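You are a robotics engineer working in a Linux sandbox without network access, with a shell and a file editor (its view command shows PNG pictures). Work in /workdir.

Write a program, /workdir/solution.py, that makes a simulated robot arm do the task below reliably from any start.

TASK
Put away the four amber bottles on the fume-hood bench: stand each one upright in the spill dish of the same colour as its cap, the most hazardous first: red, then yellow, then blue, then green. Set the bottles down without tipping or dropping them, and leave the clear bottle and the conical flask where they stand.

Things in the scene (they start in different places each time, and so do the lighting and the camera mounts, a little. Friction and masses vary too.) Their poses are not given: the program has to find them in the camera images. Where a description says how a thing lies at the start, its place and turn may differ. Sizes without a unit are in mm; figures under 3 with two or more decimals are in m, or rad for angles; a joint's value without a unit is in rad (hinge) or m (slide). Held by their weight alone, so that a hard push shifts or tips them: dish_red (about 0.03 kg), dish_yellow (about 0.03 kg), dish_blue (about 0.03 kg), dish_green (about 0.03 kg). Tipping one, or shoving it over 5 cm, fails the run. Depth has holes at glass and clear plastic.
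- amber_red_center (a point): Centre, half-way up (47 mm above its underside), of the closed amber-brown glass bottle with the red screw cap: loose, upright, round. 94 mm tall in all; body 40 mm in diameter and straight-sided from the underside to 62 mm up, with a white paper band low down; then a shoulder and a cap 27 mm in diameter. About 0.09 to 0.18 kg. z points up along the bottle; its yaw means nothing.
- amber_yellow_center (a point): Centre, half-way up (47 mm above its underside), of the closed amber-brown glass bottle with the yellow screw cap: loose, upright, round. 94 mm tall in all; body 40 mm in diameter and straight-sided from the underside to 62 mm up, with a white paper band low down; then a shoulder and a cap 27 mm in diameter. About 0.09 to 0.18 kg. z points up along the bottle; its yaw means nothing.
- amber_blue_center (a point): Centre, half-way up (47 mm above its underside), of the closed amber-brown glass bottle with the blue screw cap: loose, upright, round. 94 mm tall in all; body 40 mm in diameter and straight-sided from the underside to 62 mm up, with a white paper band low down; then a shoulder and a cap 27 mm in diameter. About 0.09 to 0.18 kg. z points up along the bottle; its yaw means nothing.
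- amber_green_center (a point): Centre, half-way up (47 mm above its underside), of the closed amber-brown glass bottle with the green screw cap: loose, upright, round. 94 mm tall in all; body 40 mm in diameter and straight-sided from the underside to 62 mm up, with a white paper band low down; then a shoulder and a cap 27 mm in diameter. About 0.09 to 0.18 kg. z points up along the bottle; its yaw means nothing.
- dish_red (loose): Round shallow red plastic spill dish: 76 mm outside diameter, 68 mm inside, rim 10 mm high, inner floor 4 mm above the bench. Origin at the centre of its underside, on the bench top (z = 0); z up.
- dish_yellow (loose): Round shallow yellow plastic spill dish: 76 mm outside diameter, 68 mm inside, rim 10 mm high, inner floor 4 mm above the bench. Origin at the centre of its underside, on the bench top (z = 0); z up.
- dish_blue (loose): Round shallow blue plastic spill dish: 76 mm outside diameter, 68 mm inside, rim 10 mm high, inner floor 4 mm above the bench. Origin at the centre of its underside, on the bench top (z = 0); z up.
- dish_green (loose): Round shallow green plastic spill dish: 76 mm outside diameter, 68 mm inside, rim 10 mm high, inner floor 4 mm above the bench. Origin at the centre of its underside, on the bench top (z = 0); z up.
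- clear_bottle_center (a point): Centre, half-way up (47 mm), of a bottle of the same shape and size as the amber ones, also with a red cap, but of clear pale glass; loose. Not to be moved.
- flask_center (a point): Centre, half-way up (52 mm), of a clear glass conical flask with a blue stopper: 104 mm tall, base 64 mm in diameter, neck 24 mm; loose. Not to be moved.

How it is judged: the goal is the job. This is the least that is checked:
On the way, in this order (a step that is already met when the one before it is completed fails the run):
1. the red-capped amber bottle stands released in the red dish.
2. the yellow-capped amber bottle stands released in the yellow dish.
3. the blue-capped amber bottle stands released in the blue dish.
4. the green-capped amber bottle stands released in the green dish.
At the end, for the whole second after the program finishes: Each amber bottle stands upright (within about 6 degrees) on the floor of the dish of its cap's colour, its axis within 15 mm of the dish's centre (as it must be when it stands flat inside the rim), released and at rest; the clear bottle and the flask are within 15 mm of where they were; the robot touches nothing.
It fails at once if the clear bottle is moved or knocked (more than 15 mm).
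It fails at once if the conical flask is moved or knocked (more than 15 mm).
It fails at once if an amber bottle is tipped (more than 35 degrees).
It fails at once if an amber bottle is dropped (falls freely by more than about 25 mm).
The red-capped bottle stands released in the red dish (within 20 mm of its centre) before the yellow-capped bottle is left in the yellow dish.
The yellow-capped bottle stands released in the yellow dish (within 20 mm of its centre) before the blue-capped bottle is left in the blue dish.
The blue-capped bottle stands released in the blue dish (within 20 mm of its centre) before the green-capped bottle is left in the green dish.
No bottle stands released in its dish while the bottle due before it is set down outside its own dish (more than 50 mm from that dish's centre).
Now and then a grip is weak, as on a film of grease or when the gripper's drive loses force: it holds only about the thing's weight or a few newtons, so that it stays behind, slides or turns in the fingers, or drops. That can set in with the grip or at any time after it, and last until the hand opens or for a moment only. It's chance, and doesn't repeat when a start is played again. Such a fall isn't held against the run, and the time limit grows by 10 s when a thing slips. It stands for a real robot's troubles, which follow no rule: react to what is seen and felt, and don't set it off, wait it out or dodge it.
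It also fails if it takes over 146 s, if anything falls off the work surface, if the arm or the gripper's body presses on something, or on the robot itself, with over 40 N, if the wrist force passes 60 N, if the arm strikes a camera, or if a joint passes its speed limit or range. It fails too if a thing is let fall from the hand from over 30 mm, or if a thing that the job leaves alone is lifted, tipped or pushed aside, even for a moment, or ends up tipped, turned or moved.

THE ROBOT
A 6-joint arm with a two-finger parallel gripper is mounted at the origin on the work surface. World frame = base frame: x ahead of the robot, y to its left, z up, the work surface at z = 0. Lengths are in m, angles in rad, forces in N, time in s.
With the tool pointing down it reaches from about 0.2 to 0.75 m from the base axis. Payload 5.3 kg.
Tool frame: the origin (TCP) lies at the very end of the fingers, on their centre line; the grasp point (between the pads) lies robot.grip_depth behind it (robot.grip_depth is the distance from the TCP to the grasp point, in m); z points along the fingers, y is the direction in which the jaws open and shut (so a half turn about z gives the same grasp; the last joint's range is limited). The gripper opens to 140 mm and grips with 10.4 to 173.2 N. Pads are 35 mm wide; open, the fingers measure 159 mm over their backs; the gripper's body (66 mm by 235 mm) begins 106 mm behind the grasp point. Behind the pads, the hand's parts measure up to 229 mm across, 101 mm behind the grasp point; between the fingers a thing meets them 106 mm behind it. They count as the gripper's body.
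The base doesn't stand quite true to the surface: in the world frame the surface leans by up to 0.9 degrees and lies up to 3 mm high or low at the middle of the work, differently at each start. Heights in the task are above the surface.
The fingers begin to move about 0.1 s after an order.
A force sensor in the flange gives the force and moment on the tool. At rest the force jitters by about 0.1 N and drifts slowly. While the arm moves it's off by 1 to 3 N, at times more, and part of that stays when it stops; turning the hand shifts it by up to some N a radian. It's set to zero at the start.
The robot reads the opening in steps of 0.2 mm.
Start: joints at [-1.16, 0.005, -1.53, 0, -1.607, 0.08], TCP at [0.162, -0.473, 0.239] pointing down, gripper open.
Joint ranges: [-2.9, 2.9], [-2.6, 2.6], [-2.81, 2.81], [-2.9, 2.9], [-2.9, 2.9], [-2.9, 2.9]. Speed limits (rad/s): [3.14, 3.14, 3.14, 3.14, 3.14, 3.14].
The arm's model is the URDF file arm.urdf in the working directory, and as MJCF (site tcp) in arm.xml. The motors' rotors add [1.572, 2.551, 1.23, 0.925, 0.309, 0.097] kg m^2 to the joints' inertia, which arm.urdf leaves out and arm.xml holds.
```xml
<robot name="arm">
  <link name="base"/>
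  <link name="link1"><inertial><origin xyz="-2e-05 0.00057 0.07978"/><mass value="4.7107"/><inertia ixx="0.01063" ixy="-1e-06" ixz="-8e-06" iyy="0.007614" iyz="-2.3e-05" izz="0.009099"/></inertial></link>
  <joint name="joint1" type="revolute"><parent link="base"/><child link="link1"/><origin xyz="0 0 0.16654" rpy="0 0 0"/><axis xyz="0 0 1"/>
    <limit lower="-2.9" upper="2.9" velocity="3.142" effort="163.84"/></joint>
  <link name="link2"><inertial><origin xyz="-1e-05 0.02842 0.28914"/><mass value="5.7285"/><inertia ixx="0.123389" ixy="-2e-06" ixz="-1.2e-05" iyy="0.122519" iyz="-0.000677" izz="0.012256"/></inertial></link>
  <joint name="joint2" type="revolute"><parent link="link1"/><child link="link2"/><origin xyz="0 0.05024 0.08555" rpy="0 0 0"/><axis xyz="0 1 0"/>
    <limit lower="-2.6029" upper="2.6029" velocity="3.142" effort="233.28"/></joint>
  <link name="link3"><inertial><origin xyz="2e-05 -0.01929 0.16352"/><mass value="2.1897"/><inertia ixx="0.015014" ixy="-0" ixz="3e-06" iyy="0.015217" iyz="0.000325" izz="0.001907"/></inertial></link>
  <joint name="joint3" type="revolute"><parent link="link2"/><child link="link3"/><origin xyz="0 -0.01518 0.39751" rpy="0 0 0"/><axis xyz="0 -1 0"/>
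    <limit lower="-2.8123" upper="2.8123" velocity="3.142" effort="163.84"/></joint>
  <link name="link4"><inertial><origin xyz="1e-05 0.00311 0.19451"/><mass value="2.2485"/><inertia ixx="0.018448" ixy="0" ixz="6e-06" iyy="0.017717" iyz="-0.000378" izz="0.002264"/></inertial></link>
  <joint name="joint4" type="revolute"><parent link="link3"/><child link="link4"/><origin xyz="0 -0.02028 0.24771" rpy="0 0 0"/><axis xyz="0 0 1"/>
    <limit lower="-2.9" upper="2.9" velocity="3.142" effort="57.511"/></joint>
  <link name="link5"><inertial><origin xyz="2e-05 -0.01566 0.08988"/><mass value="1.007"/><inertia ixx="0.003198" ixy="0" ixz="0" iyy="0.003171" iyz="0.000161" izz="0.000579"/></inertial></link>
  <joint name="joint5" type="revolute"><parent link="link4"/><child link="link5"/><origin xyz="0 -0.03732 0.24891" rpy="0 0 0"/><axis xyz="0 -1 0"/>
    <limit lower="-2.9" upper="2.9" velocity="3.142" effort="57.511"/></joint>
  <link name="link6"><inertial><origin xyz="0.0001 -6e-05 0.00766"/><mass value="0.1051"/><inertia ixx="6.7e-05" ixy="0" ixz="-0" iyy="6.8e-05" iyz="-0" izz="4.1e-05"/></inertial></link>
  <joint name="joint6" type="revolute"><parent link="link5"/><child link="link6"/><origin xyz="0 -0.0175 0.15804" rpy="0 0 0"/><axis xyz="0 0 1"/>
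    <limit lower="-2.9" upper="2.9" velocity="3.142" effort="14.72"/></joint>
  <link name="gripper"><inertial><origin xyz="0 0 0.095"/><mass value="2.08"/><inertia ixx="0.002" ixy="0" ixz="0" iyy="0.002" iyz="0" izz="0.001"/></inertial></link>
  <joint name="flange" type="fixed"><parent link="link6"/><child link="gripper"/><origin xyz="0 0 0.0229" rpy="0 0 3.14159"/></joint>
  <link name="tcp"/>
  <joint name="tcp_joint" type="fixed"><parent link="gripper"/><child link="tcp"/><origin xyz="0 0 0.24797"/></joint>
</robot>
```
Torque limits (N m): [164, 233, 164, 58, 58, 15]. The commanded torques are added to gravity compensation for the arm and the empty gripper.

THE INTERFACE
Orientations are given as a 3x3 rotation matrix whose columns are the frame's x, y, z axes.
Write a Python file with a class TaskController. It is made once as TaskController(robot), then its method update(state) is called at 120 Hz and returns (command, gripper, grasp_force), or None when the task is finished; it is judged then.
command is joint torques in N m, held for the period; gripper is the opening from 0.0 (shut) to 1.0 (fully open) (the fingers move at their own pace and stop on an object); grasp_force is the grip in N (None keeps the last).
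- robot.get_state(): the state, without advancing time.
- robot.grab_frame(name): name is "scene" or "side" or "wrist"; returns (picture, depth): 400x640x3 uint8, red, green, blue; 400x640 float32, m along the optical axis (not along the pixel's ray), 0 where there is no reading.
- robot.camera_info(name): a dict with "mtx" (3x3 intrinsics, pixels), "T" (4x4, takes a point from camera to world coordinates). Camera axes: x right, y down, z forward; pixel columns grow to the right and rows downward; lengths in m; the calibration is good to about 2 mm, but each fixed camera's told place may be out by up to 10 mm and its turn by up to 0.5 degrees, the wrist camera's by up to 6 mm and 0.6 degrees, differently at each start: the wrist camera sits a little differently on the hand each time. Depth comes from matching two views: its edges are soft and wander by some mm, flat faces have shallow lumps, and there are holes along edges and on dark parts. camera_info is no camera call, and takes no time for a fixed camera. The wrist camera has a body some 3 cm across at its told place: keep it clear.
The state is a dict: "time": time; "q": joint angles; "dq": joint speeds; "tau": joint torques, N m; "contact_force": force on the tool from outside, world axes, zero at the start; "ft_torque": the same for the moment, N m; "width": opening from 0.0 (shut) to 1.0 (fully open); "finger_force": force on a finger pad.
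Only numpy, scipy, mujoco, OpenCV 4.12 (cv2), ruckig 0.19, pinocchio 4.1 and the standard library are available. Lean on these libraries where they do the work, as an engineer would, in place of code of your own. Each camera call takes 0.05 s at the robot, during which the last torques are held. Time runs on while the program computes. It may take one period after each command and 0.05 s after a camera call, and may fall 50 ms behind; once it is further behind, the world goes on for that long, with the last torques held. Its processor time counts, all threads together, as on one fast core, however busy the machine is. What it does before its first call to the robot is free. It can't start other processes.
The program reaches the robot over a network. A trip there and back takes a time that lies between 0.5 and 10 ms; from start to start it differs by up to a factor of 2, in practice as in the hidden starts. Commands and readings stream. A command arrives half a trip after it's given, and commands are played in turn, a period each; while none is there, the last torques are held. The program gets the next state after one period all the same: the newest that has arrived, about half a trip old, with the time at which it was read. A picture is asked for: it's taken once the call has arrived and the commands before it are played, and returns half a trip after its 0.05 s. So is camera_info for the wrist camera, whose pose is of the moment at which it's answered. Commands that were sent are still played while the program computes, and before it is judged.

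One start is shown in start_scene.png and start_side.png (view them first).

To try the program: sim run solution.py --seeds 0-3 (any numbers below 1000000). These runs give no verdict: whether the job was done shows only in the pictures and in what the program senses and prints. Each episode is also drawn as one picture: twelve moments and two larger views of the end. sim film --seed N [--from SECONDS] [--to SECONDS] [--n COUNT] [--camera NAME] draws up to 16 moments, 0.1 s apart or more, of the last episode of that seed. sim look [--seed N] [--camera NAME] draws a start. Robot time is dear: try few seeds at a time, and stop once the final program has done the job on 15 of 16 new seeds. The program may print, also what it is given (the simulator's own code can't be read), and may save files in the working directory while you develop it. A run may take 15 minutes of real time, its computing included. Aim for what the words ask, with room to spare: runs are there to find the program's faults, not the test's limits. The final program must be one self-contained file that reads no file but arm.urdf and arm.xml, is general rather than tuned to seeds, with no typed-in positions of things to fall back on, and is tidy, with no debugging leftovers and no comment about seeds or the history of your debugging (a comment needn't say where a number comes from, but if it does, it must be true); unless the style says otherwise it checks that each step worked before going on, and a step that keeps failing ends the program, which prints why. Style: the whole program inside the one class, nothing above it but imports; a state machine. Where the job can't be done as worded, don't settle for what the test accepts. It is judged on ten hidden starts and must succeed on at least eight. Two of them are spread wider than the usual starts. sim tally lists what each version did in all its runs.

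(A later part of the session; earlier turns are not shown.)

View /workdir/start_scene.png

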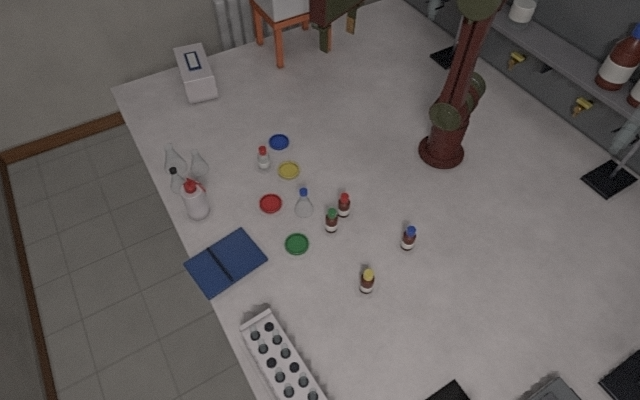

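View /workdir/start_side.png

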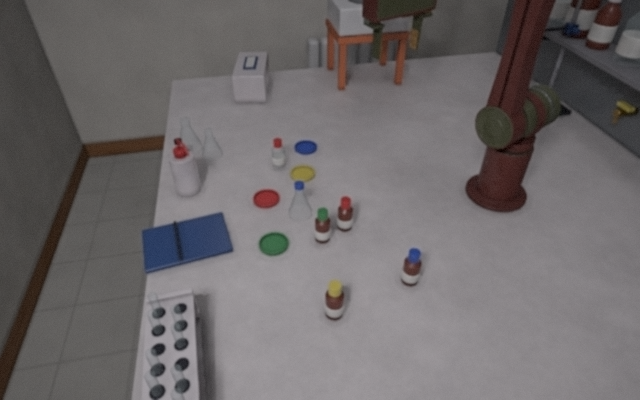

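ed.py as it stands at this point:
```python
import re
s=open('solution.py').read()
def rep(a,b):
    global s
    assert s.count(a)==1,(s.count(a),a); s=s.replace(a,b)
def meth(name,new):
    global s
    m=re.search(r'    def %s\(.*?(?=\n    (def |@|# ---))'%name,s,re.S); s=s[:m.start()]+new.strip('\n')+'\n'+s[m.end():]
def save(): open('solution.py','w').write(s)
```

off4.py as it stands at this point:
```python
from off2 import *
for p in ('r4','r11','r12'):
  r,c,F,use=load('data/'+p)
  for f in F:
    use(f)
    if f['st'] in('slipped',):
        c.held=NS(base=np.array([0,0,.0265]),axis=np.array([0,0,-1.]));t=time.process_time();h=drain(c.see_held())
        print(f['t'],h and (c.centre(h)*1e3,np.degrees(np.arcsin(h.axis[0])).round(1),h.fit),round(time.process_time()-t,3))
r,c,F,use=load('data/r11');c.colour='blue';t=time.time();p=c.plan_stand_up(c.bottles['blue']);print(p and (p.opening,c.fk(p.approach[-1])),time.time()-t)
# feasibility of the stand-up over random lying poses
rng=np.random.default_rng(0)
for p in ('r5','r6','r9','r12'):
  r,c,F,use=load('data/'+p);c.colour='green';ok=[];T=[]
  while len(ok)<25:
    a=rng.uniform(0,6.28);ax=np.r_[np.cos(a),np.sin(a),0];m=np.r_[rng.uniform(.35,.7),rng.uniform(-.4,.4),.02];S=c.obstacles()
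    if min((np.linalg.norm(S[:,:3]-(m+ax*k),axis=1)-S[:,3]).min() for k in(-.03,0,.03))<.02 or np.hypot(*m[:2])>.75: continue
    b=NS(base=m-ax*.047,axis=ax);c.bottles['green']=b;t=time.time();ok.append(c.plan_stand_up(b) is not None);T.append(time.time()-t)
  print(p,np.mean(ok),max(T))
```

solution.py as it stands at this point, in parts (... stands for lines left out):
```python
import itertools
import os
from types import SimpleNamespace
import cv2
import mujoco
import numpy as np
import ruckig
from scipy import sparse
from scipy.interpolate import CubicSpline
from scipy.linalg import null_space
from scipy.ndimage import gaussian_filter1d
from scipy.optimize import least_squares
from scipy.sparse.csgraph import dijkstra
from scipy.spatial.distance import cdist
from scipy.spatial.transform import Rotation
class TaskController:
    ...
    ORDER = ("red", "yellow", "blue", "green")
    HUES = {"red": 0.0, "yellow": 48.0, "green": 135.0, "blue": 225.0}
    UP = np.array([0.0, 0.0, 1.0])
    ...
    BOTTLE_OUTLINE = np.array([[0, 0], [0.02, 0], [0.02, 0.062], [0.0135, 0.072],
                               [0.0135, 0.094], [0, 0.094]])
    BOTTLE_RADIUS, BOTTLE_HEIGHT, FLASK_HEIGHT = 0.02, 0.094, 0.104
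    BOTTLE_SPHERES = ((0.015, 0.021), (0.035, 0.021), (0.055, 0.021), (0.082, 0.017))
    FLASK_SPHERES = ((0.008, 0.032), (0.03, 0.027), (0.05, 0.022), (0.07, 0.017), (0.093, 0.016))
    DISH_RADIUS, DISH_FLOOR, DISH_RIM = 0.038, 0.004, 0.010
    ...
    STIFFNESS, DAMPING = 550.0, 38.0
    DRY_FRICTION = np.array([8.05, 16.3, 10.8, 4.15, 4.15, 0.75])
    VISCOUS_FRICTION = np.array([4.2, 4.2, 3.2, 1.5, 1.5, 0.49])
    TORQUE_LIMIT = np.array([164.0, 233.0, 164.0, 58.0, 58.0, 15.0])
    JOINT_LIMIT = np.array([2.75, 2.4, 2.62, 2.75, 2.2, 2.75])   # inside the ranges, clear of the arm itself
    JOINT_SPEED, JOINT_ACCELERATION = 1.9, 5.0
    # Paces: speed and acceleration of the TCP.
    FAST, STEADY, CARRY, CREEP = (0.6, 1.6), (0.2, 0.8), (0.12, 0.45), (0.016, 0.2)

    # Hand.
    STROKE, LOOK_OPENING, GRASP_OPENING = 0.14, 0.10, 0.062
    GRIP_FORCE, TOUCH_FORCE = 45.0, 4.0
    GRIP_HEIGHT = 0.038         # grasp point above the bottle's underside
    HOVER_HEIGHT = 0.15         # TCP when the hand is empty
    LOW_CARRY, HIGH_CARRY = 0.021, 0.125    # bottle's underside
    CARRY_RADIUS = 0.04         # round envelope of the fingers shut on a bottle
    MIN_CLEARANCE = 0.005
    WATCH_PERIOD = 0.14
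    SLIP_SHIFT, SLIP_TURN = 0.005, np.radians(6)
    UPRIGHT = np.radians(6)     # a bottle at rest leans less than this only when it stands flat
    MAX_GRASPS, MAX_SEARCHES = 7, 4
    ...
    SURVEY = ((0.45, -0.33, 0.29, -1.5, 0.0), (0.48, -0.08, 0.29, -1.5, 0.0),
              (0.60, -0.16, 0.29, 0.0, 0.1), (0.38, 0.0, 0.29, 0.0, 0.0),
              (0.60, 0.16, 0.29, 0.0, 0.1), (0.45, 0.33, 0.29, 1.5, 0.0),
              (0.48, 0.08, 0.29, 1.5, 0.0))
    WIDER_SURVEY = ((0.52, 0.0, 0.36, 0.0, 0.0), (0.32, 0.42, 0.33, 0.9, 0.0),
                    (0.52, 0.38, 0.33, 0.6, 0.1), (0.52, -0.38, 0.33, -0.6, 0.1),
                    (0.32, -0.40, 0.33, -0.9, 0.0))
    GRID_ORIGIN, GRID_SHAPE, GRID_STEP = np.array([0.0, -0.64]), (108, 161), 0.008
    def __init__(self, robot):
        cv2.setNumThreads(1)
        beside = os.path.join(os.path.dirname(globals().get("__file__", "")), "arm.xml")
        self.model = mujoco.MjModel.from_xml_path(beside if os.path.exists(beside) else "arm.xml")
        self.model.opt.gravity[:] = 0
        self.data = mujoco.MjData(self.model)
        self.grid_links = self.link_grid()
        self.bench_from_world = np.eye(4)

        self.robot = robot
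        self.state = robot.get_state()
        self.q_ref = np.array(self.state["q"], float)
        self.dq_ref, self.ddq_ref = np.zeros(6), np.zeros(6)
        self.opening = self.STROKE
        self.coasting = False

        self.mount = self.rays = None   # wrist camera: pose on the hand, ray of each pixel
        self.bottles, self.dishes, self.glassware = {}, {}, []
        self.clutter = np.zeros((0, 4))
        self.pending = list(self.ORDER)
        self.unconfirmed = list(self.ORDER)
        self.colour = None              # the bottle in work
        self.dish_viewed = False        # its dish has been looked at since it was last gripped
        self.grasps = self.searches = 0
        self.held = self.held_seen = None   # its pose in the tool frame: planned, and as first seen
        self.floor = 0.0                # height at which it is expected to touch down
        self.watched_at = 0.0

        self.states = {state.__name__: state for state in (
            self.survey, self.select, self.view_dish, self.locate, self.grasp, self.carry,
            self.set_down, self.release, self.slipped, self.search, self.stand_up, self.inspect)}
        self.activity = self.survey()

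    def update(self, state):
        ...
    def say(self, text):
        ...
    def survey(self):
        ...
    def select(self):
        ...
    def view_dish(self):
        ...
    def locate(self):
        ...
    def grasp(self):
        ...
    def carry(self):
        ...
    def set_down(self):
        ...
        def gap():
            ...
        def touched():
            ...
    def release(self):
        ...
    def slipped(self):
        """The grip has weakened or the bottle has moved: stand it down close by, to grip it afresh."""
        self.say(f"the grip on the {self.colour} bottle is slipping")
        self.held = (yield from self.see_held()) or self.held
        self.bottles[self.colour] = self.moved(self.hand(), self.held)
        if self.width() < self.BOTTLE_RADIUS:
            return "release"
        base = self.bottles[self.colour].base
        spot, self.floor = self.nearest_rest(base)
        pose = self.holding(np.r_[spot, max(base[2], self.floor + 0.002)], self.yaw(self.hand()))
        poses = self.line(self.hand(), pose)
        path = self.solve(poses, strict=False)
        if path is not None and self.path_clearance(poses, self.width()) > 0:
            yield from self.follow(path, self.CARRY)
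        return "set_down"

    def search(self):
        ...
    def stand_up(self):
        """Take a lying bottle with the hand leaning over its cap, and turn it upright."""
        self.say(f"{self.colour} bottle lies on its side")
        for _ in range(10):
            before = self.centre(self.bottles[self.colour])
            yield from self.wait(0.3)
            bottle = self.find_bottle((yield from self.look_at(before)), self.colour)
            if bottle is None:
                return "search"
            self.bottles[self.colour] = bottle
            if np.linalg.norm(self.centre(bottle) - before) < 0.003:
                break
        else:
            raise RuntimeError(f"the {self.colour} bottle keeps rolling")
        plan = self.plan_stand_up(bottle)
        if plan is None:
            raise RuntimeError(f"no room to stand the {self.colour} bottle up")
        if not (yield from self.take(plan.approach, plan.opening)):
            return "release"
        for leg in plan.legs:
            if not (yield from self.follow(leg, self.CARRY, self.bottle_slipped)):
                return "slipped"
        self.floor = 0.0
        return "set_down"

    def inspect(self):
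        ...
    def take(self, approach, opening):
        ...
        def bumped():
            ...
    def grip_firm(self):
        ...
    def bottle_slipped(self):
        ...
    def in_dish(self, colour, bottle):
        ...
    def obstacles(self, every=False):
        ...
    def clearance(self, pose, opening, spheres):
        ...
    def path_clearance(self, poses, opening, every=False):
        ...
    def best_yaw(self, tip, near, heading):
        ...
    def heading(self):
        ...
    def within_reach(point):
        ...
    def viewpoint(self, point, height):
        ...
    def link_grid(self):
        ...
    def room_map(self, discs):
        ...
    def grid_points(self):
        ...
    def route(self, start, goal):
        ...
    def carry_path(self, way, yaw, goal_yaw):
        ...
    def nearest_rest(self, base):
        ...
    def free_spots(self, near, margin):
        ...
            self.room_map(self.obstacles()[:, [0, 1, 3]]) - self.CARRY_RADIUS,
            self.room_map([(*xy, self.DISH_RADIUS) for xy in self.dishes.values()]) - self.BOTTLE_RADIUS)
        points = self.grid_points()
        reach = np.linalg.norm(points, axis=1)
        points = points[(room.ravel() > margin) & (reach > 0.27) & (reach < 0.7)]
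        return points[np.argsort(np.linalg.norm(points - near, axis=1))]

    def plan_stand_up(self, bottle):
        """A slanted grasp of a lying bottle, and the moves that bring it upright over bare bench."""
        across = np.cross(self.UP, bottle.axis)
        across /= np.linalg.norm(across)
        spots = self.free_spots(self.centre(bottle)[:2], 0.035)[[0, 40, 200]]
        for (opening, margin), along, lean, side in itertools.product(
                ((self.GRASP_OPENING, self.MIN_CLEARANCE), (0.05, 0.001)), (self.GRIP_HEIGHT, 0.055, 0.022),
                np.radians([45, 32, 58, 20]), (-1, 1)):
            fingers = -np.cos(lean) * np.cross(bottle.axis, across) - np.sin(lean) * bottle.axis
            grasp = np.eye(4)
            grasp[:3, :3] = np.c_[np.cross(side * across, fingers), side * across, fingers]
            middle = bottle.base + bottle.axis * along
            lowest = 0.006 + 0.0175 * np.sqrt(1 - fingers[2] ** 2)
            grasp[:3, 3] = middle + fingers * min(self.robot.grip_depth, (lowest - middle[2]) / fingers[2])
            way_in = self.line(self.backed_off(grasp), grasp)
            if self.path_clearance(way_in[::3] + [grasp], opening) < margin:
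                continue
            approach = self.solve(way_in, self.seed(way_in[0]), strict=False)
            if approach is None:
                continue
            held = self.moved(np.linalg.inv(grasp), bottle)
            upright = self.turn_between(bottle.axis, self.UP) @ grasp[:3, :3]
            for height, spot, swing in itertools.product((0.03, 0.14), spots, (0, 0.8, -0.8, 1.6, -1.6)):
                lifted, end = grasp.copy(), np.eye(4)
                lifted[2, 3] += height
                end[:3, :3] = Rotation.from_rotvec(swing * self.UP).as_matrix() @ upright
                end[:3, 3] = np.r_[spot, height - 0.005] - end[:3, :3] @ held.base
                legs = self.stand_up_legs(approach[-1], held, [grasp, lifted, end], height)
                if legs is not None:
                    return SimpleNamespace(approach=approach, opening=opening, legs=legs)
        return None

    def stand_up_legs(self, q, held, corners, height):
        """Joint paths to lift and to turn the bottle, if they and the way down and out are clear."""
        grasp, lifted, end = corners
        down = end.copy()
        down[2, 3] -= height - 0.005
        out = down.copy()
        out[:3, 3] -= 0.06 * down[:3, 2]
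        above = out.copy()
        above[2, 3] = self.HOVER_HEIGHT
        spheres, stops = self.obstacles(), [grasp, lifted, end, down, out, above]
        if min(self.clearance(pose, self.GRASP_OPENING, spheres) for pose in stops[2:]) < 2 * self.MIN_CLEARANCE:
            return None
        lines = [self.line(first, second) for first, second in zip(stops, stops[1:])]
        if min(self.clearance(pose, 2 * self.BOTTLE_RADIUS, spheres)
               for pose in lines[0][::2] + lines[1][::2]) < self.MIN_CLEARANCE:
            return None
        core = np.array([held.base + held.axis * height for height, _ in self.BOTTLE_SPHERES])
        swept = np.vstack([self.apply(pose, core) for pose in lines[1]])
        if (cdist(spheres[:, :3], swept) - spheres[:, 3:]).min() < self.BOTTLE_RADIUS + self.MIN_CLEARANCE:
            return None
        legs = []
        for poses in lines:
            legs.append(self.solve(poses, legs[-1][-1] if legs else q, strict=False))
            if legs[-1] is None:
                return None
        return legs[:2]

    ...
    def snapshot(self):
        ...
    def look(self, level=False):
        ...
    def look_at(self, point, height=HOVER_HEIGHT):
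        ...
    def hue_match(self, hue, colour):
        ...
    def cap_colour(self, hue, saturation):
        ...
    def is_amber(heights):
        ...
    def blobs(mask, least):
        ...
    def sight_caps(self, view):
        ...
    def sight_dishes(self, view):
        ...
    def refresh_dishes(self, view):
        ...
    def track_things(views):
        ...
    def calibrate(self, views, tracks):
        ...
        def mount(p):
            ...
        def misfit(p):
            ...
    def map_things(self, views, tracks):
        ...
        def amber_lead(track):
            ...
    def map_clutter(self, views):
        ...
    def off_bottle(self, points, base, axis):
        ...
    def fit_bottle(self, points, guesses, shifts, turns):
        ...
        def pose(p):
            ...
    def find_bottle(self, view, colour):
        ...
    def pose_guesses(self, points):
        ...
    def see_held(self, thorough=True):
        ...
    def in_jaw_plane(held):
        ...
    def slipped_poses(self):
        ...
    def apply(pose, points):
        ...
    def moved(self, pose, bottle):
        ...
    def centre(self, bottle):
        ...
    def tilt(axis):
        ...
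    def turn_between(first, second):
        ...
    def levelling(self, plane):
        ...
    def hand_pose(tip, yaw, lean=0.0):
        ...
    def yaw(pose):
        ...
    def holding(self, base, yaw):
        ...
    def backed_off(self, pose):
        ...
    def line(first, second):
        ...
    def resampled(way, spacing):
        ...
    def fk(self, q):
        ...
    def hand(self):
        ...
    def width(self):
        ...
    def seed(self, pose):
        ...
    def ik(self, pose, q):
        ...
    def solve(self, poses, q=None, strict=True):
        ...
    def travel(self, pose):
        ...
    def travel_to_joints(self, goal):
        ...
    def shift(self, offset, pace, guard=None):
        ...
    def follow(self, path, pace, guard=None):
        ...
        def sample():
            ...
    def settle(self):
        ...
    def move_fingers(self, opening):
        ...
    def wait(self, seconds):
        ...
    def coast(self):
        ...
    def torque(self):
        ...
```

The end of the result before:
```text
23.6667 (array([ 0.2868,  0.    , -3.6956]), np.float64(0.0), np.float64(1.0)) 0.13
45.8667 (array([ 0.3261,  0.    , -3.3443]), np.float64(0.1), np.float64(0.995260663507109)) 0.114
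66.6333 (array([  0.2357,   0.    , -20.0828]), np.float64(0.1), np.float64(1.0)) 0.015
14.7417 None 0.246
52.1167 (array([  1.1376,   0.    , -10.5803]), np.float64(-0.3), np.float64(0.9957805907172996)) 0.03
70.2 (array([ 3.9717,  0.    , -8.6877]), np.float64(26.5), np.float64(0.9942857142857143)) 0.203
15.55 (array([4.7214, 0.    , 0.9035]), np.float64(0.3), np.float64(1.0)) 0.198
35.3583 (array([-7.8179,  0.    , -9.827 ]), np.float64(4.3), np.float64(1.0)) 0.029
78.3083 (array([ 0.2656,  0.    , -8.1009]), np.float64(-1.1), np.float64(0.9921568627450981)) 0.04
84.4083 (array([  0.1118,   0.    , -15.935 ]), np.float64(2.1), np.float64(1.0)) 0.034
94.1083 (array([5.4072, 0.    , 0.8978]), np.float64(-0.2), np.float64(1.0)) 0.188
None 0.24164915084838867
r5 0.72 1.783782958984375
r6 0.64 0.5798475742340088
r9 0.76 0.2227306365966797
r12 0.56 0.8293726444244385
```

```bash
cd /workdir; cat > e4.py <<'E'
from ed import *
import ed
meth('plan_stand_up','''
    def plan_stand_up(self, bottle):
        """A slanted grasp of a lying bottle and the moves that bring it upright over bare bench.

        Failing that, a plan that lays it down where there is more room, across the arm's reach.
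        """
        middle = self.centre(bottle)[:2]
        level = np.r_[bottle.axis[:2], 0] / np.linalg.norm(bottle.axis[:2])
        roomy = self.free_spots(middle, 0.08)
        roomy = roomy[np.abs(np.linalg.norm(roomy, axis=1) - 0.48) < 0.1][:201:100]
        for axis, floor, leans, spots in (
                (self.UP, 0.0, (45, 32, 58, 20), [*self.free_spots(middle, 0.035)[:41:40], *roomy[:1]]),
                (level, self.BOTTLE_RADIUS, (0, 20, -20), roomy)):
            for grasp, approach, opening in self.lying_grasps(bottle, np.radians(leans)):
                held = self.moved(np.linalg.inv(grasp), bottle)
                turned = self.turn_between(bottle.axis, axis) @ grasp[:3, :3]
                for height, spot, swing in itertools.product((0.025, 0.13), spots, (0, 0.8, -0.8, 1.6, -1.6)):
                    lifted, end = grasp.copy(), np.eye(4)
                    lifted[2, 3] += height
                    end[:3, :3] = Rotation.from_rotvec(swing * self.UP).as_matrix() @ turned
                    carried = self.moved(end, held)
                    if abs(carried.axis[:2] @ spot) > 0.45 * np.linalg.norm(spot):
                        continue
                    end[:3, 3] = np.r_[spot - self.centre(carried)[:2], floor + height - carried.base[2]]
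                    legs = self.stand_up_legs(approach[-1], held, (grasp, lifted, end), height)
                    if legs is not None:
                        return SimpleNamespace(approach=approach, opening=opening, legs=legs, floor=floor)
        return None

    def lying_grasps(self, bottle, leans):
        """The clear, reachable grasps of a lying bottle, roomiest first: (pose, way in, opening)."""
        across = np.cross(self.UP, bottle.axis)
        across /= np.linalg.norm(across)
        fits = ((self.GRASP_OPENING, self.MIN_CLEARANCE, self.GRIP_HEIGHT), (0.05, 0.001, 0.055), (0.05, 0.001, 0.022))
        for (opening, margin, along), lean, side in itertools.product(fits, leans, (-1, 1)):
            fingers = -np.cos(lean) * np.cross(bottle.axis, across) - np.sin(lean) * bottle.axis
            grasp = np.eye(4)
            grasp[:3, :3] = np.c_[np.cross(side * across, fingers), side * across, fingers]
            middle = bottle.base + bottle.axis * along
            lowest = 0.006 + self.PAD_WIDTH / 2 * np.linalg.norm(fingers[:2])
            grasp[:3, 3] = middle + fingers * min(self.robot.grip_depth, (lowest - middle[2]) / fingers[2])
            way_in = self.line(self.backed_off(grasp), grasp)
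            if self.path_clearance(way_in[::3] + [grasp], opening) > margin:
                approach = self.solve(way_in, self.seed(way_in[0]), strict=False)
                if approach is not None:
                    yield grasp, approach, opening
''')
rep("down[2, 3] -= height - 0.005","down[2, 3] -= height")
rep("for pose in lines[0][::2] + lines[1][::2]) < self.MIN_CLEARANCE:","for pose in lines[0][2::2] + lines[1][::2]) < self.MIN_CLEARANCE:")
rep("for height, _ in self.BOTTLE_SPHERES])","for along, _ in self.BOTTLE_SPHERES])")
rep("held.base + held.axis * height for","held.base + held.axis * along for")
rep("    GRIP_FORCE, TOUCH","    PAD_WIDTH = 0.035\n    GRIP_FORCE, TOUCH")
rep('''        self.floor = 0.0
        return "set_down"''','''        self.floor = plan.floor
        return "set_down"''')
# a bottle that slips while it is still nearer lying than standing is laid down again
rep('''        base = self.bottles[self.colour].base
        spot, self.floor''','''        base, axis = self.bottles[self.colour].base, self.bottles[self.colour].axis
        if self.tilt(axis) > np.radians(55):    # nearer lying than standing: lay it down as it is
            self.floor = self.BOTTLE_RADIUS * np.sin(self.tilt(axis)) + self.BOTTLE_HEIGHT * max(-axis[2], 0)
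            return "set_down"
        spot, self.floor''')
save()
E
python e4.py; python off4.py | tail -9
```

```text
35.3583 (array([-7.8179,  0.    , -9.827 ]), np.float64(4.3), np.float64(1.0)) 0.03
78.3083 (array([ 0.2656,  0.    , -8.1009]), np.float64(-1.1), np.float64(0.9921568627450981)) 0.051
84.4083 (array([  0.1118,   0.    , -15.935 ]), np.float64(2.1), np.float64(1.0)) 0.04
94.1083 (array([5.4072, 0.    , 0.8978]), np.float64(-0.2), np.float64(1.0)) 0.177
None 0.1912398338317871
r5 0.96 0.7139894962310791
r6 0.92 0.12336277961730957
r9 1.0 0.445523738861084
r12 0.92 0.3242828845977783
```

```bash
cd /workdir; cat > e5.py <<'E'
from ed import *
rep('''        for axis, floor, leans, spots in (
                (self.UP, 0.0, (45, 32, 58, 20), [*self.free_spots(middle, 0.035)[:41:40], *roomy[:1]]),
                (level, self.BOTTLE_RADIUS, (0, 20, -20), roomy)):
            for grasp, approach, opening in self.lying_grasps(bottle, np.radians(leans)):
''','''        close = [*self.free_spots(middle, 0.035)[:41:40], *roomy[:1]]
        for axis, floor, leans, grips, spots in (
                (self.UP, 0.0, (45, 32, 58, 20), (self.GRIP_HEIGHT, 0.052), close),
                (level, self.BOTTLE_RADIUS, (0, 20, -20), (self.GRIP_HEIGHT, 0.068, 0.008), roomy)):
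            for grasp, approach, opening in self.lying_grasps(bottle, np.radians(leans), grips):
''')
rep("def lying_grasps(self, bottle, leans)","def lying_grasps(self, bottle, leans, grips)")
rep('''        fits = ((self.GRASP_OPENING, self.MIN_CLEARANCE, self.GRIP_HEIGHT), (0.05, 0.001, 0.055), (0.05, 0.001, 0.022))
        for (opening, margin, along), lean, side in itertools.product(fits, leans, (-1, 1)):
''','''        fits = ((self.GRASP_OPENING, self.MIN_CLEARANCE), (0.05, 0.002))
        for (opening, margin), along, lean, side in itertools.product(fits, grips, leans, (-1, 1)):
''')
save()
E
python e5.py; python off4.py | tail -8
mk(){ (cat solution.py devtail.py; sed "s/PLANX/$1/" inj.py) > $2; }
mk "dict(red=('loose',.085,.0402),yellow=('loose',.07,.0402),blue=('loose',.055,.0402),green=('loose',.075,.0402))" inj2.py
mk "dict(red=('topple',.6,0.,.06))" inj3.py
cat >> inj3.py <<'E'
    once=True
    def lying_grasps(s,b,leans,grips):
        if s.once and leans[0]>0: s.once=False; return iter(())
        return super().lying_grasps(b,leans,grips[1:] if leans[0]==0 else grips)
    def carry_path(s,w,a,b):
        if s.colour=='yellow': s.MIN_CLEARANCE=1
        p=super().carry_path(w,a,b); s.MIN_CLEARANCE=.005; return p
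E
sim run inj2.py --seeds 11-11 | grep -v 'dish {}'; sim run inj3.py --seeds 12-12 | grep -v 'dish {}'
```

```text
(0.062, array([[-0.2091,  0.9779,  0.0016,  0.455 ],
       [ 0.9779,  0.2091, -0.0075, -0.1637],
       [-0.0077,  0.    , -1.    ,  0.0091],
       [ 0.    ,  0.    ,  0.    ,  1.    ]])) 0.07254171371459961
r5 1.0 0.842921257019043
r6 0.92 0.1399836540222168
r9 0.96 0.5669229030609131
r12 1.0 0.3642134666442871
seed 11: ran (67.45 s, 0.44 s of it while the program computed)
  peaks (forces smoothed over 0.04 s; joint_speed as a share of its limit): {'wrist_N': 8.61, 'joint_speed': 0.61}
  printed:
    ['bb-blue', 'ddddd-blue', 'ddddd-green', 'bb-green', 'cccc-red', 'dddd-red', 'ddddd-yellow', 'bbb-red', 'ffff-blue', 'bb-yellow']
    cal mm [-1.1005 -2.2838 -7.6101] deg [ 0.093 -0.43  -0.082] bench [-0.0056  0.005   1.      0.0036] n [3, 6, 7, 7, 6, 1, 6] glass [(array([ 0.6464, -0.0351]), 4), (array([0.5013, 0.2935]), 5)]
        dish {'red': array([-0.6, -0.1])}
      10.6 find red [0.5423 0.1639 0.0011] d=[ 0.0216 -2.3525  1.0611] tilt 0.0 fit 1.00 offdish 169.3
      path z 0.047 n 21 clr 0.039
    [ 14.3 s] INJECT loose
    [ 14.8 s] the grip on the red bottle is slipping
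        dish {'red': array([ 14.3, -11.6])}
      17.7 find red [0.6372 0.0764 0.0012] d=[-0.6744 -0.3879  4.2097] tilt 0.0 fit 1.00 offdish 58.6
      path z 0.047 n 10 clr 0.033
        dish {'red': array([0.2, 0.6])}
      25.3 find red [0.6813 0.0381 0.0051] d=[-0.3129  0.0257  4.0519] tilt 0.0 fit 1.00 offdish 0.8
    [ 25.3 s] red bottle stands in its dish
        dish {'yellow': array([-0.7,  1.2])}
      27.5 find yellow [0.4106 0.1906 0.0011] d=[ 0.6698 -0.5504  1.1445] tilt 0.0 fit 1.00 offdish 348.2
      path z 0.047 n 41 clr 0.051
    [ 33.4 s] INJECT loose
    [ 33.9 s] the grip on the yellow bottle is slipping
        dish {'yellow': array([1.3, 0.4])}
      37.3 find yellow [ 0.579  -0.1078  0.0052] d=[-2.0393 -0.5806  4.1731] tilt 0.0 fit 0.99 offdish 10.2
    [ 37.3 s] yellow bottle stands in its dish
        dish {'blue': array([-0.6,  1.9])}
      39.2 find blue [ 0.5551 -0.4063  0.0009] d=[-0.9644  0.6212  0.918 ] tilt 0.0 fit 1.00 offdish 167.1
      path z 0.047 n 20 clr 0.046
    [ 43.3 s] INJECT loose
    [ 43.9 s] the grip on the blue bottle is slipping
        dish {'blue': array([1.1, 1.3])}
      47.2 find blue [ 0.5508 -0.2454  0.0049] d=[-0.7562  0.3205  3.8609] tilt 0.0 fit 0.98 offdish 7.3
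    [ 47.2 s] blue bottle stands in its dish
        dish {'green': array([-0.6,  1.9])}
      48.8 find green [ 0.4272 -0.2162  0.001 ] d=[-0.1346  1.2647  1.0129] tilt 0.0 fit 1.00 offdish 90.0
      path z 0.047 n 13 clr 0.067
    [ 52.2 s] INJECT loose
    [ 52.7 s] the grip on the green bottle is slipping
        dish {'green': array([ -0.2, -22.4])}
      56.2 find green [ 0.4165 -0.297   0.0109] d=[-0.0935  1.5491  9.9325] tilt 0.0 fit 1.00 offdish 30.9
      path z 0.047 n 7 clr 0.067
        dish {'green': array([-1. , -0.6])}
      63.0 find green [ 0.4165 -0.3275  0.0051] d=[-0.1732  0.4708  0.4469] tilt 0.0 fit 1.00 offdish 1.4
    [ 63.0 s] green bottle stands in its dish
    [ 66.1 s] all four bottles stand in their dishes
    select@8.5 view_dish@8.6 locate@9.6 grasp@10.6 carry@12.8 slipped@14.8 set_down@15.3 release@15.9 locate@17.3 grasp@17.7 carry@19.9 set_down@21.6 release@23.1 locate@24.6 select@25.3 view_dish@25.3 locate@26.2 grasp@27.5 carry@30.0 slipped@33.9 set_down@34.6 release@35.5 locate@36.9 select@37.3 view_dish@37.3 locate@38.2 grasp@39.2 carry@41.5 slipped@43.9 set_down@44.3 release@45.4 locate@46.8 select@47.2 view_dish@47.2 locate@48.1 grasp@48.8 carry@51.2 slipped@52.7 set_down@53.4 release@54.3 locate@55.8 grasp@56.2 carry@58.4 set_down@59.6 release@60.9 locate@62.4 select@63.0 inspect@63.0
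    data/r13
seed 11 drawn, picture: /workdir/pics/film_15_11.png
1 run
seed 12: ran (114.9 s, 0.67 s of it while the program computed)
  peaks (forces smoothed over 0.04 s; joint_speed as a share of its limit): {'wrist_N': 9.9, 'joint_speed': 0.61}
  printed:
    ['ddddd-blue', 'dddd-green', 'bbb-red', 'dddd-red', 'ddddd-yellow', 'cccc-red', 'bbbb-yellow', 'bbbb-green', 'ff-blue', 'bb-blue']
    cal mm [-0.6096  1.465   7.8531] deg [ 0.066   0.3447 -0.0053] bench [-0.0096  0.0072  0.9999  0.0059] n [2, 4, 7, 7, 8, 3, 6] glass [(array([0.4323, 0.0951]), 5), (array([0.6052, 0.166 ]), 4)]
        dish {'red': array([ 0.3, -0.3])}
      10.4 find red [ 0.7072 -0.1275 -0.0006] d=[-0.9596 -0.4631 -0.6447] tilt 0.0 fit 1.00 offdish 132.9
      path z 0.047 n 5 clr 0.038
    [ 16.4 s] INJECT topple
      19.6 find red [ 0.6603 -0.1235  0.0197] d=[-27.7201   4.4542   3.6983] tilt 90.7 fit 1.00 offdish 110.7
        dish {'red': array([-0.1,  0.2])}
      21.2 find red [ 0.6598 -0.1222  0.0195] d=[-0.4402  1.3821 -0.204 ] tilt 90.5 fit 1.00 offdish 109.5
    [ 21.2 s] red bottle lies on its side
      21.7 find red [ 0.6611 -0.1225  0.0197] d=[ 1.2388 -0.3811  0.1827] tilt 90.5 fit 1.00 offdish 110.1
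      plan 0.02 [-0.9812  0.1926 -0.0085] (0.062, array([-0.1109,  0.3478, -1.6138, -0.0074, -1.1612,  0.0858]), array([-0.2753, -0.0193, -1.9784, -0.0047, -1.1714, -1.6796]))
      32.0 find red [ 0.4408 -0.0968  0.0196] d=[1.0589 0.8753 0.5263] tilt 90.4 fit 1.00 offdish 210.7
        dish {'red': array([0.5, 0.1])}
      34.2 find red [ 0.4403 -0.0971  0.0195] d=[-0.4542 -0.3648 -0.0757] tilt 90.4 fit 1.00 offdish 211.8
    [ 34.2 s] red bottle lies on its side
      34.5 find red [ 0.4409 -0.0954  0.0193] d=[ 0.6186  1.7578 -0.2493] tilt 90.0 fit 0.99 offdish 210.5
      plan 0.03 [-0.1782 -0.984  -0.0008] (0.062, array([-0.7963,  0.4313, -1.7002,  0.6173, -1.5327,  0.7552]), array([ 0.3691,  0.2334, -1.9927, -0.6645, -1.4305,  2.3982]))
      47.6 find red [ 0.4316 -0.1408 -0.0006] d=[-0.3377  3.212   0.3032] tilt 0.0 fit 1.00 offdish 239.5
        dish {'red': array([-0.7,  0.3])}
      49.7 find red [ 0.432  -0.141  -0.0007] d=[ 0.365  -0.2301 -0.1059] tilt 0.0 fit 1.00 offdish 238.8
      path z 0.047 n 31 clr 0.067
        dish {'red': array([ 0.8, -0.1])}
      59.2 find red [ 0.6348 -0.0149  0.0034] d=[-0.1181  0.2241  0.717 ] tilt 0.0 fit 0.98 offdish 1.0
    [ 59.2 s] red bottle stands in its dish
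        dish {'yellow': array([ 0.6, -0.1])}
      60.7 find yellow [ 0.5347  0.0433 -0.0005] d=[-0.6071  0.7214 -0.4815] tilt 0.0 fit 1.00 offdish 89.1
      path z 0.151 n 13 clr 0.088
    [ 63.6 s] the grip on the yellow bottle is slipping
      66.4 find yellow [ 0.5351  0.0433 -0.0007] d=[-0.414   0.02    1.2476] tilt 0.0 fit 1.00 offdish 89.1
        dish {'yellow': array([ 0., -0.])}
      67.9 find yellow [ 0.5347  0.0437 -0.0007] d=[-0.3867  0.3851  0.0596] tilt 0.0 fit 1.00 offdish 89.5
      path z 0.151 n 13 clr 0.088
        dish {'yellow': array([1.5, 0. ])}
      77.9 find yellow [ 0.5349 -0.0455  0.0033] d=[0.4052 0.2187 0.3561] tilt 0.0 fit 0.99 offdish 1.1
    [ 77.9 s] yellow bottle stands in its dish
        dish {'blue': array([ 0.2, -0.2])}
      80.6 find blue [ 0.4222  0.4077 -0.0008] d=[ 0.5036  0.669  -0.8416] tilt 0.0 fit 1.00 offdish 647.2
      path z 0.047 n 80 clr 0.052
        dish {'blue': array([0.7, 0.2])}
      94.1 find blue [ 0.5539 -0.2253  0.0031] d=[0.4842 0.853  0.3055] tilt 0.0 fit 1.00 offdish 0.7
    [ 94.1 s] blue bottle stands in its dish
        dish {'green': array([ 0.1, -1. ])}
      96.9 find green [ 0.4996  0.2849 -0.001 ] d=[-0.3401 -0.2178 -0.9508] tilt 0.0 fit 1.00 offdish 666.0
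      path z 0.047 n 87 clr 0.040
        dish {'green': array([-0. , -0.2])}
      111.0 find green [ 0.543  -0.3794  0.0032] d=[-0.2174  0.3283  0.6792] tilt 0.0 fit 1.00 offdish 0.6
    [111.0 s] green bottle stands in its dish
    [113.5 s] all four bottles stand in their dishes
    select@8.5 view_dish@8.6 locate@9.6 grasp@10.4 carry@12.8 release@17.0 locate@18.5 view_dish@19.6 locate@20.4 stand_up@21.2 set_down@27.8 release@29.5 locate@31.1 view_dish@32.0 locate@33.1 stand_up@34.2 set_down@42.4 release@44.1 locate@46.1 view_dish@47.6 locate@48.6 grasp@49.7 carry@52.2 set_down@55.6 release@57.0 locate@58.5 select@59.2 view_dish@59.2 locate@60.0 grasp@60.7 carry@63.2 slipped@63.6 set_down@64.0 release@64.5 locate@66.0 view_dish@66.4 locate@67.1 grasp@67.9 carry@70.4 set_down@73.1 release@75.7 locate@77.2 select@77.9 view_dish@77.9 locate@78.8 grasp@80.6 carry@83.0 set_down@90.6 release@92.0 locate@93.4 select@94.1 view_dish@94.1 locate@95.0 grasp@96.9 carry@99.4 set_down@107.5 release@108.9 locate@110.4 select@111.0 inspect@111.0
    data/r14
seed 12 drawn, picture: /workdir/pics/film_16_12.png
1 run
```

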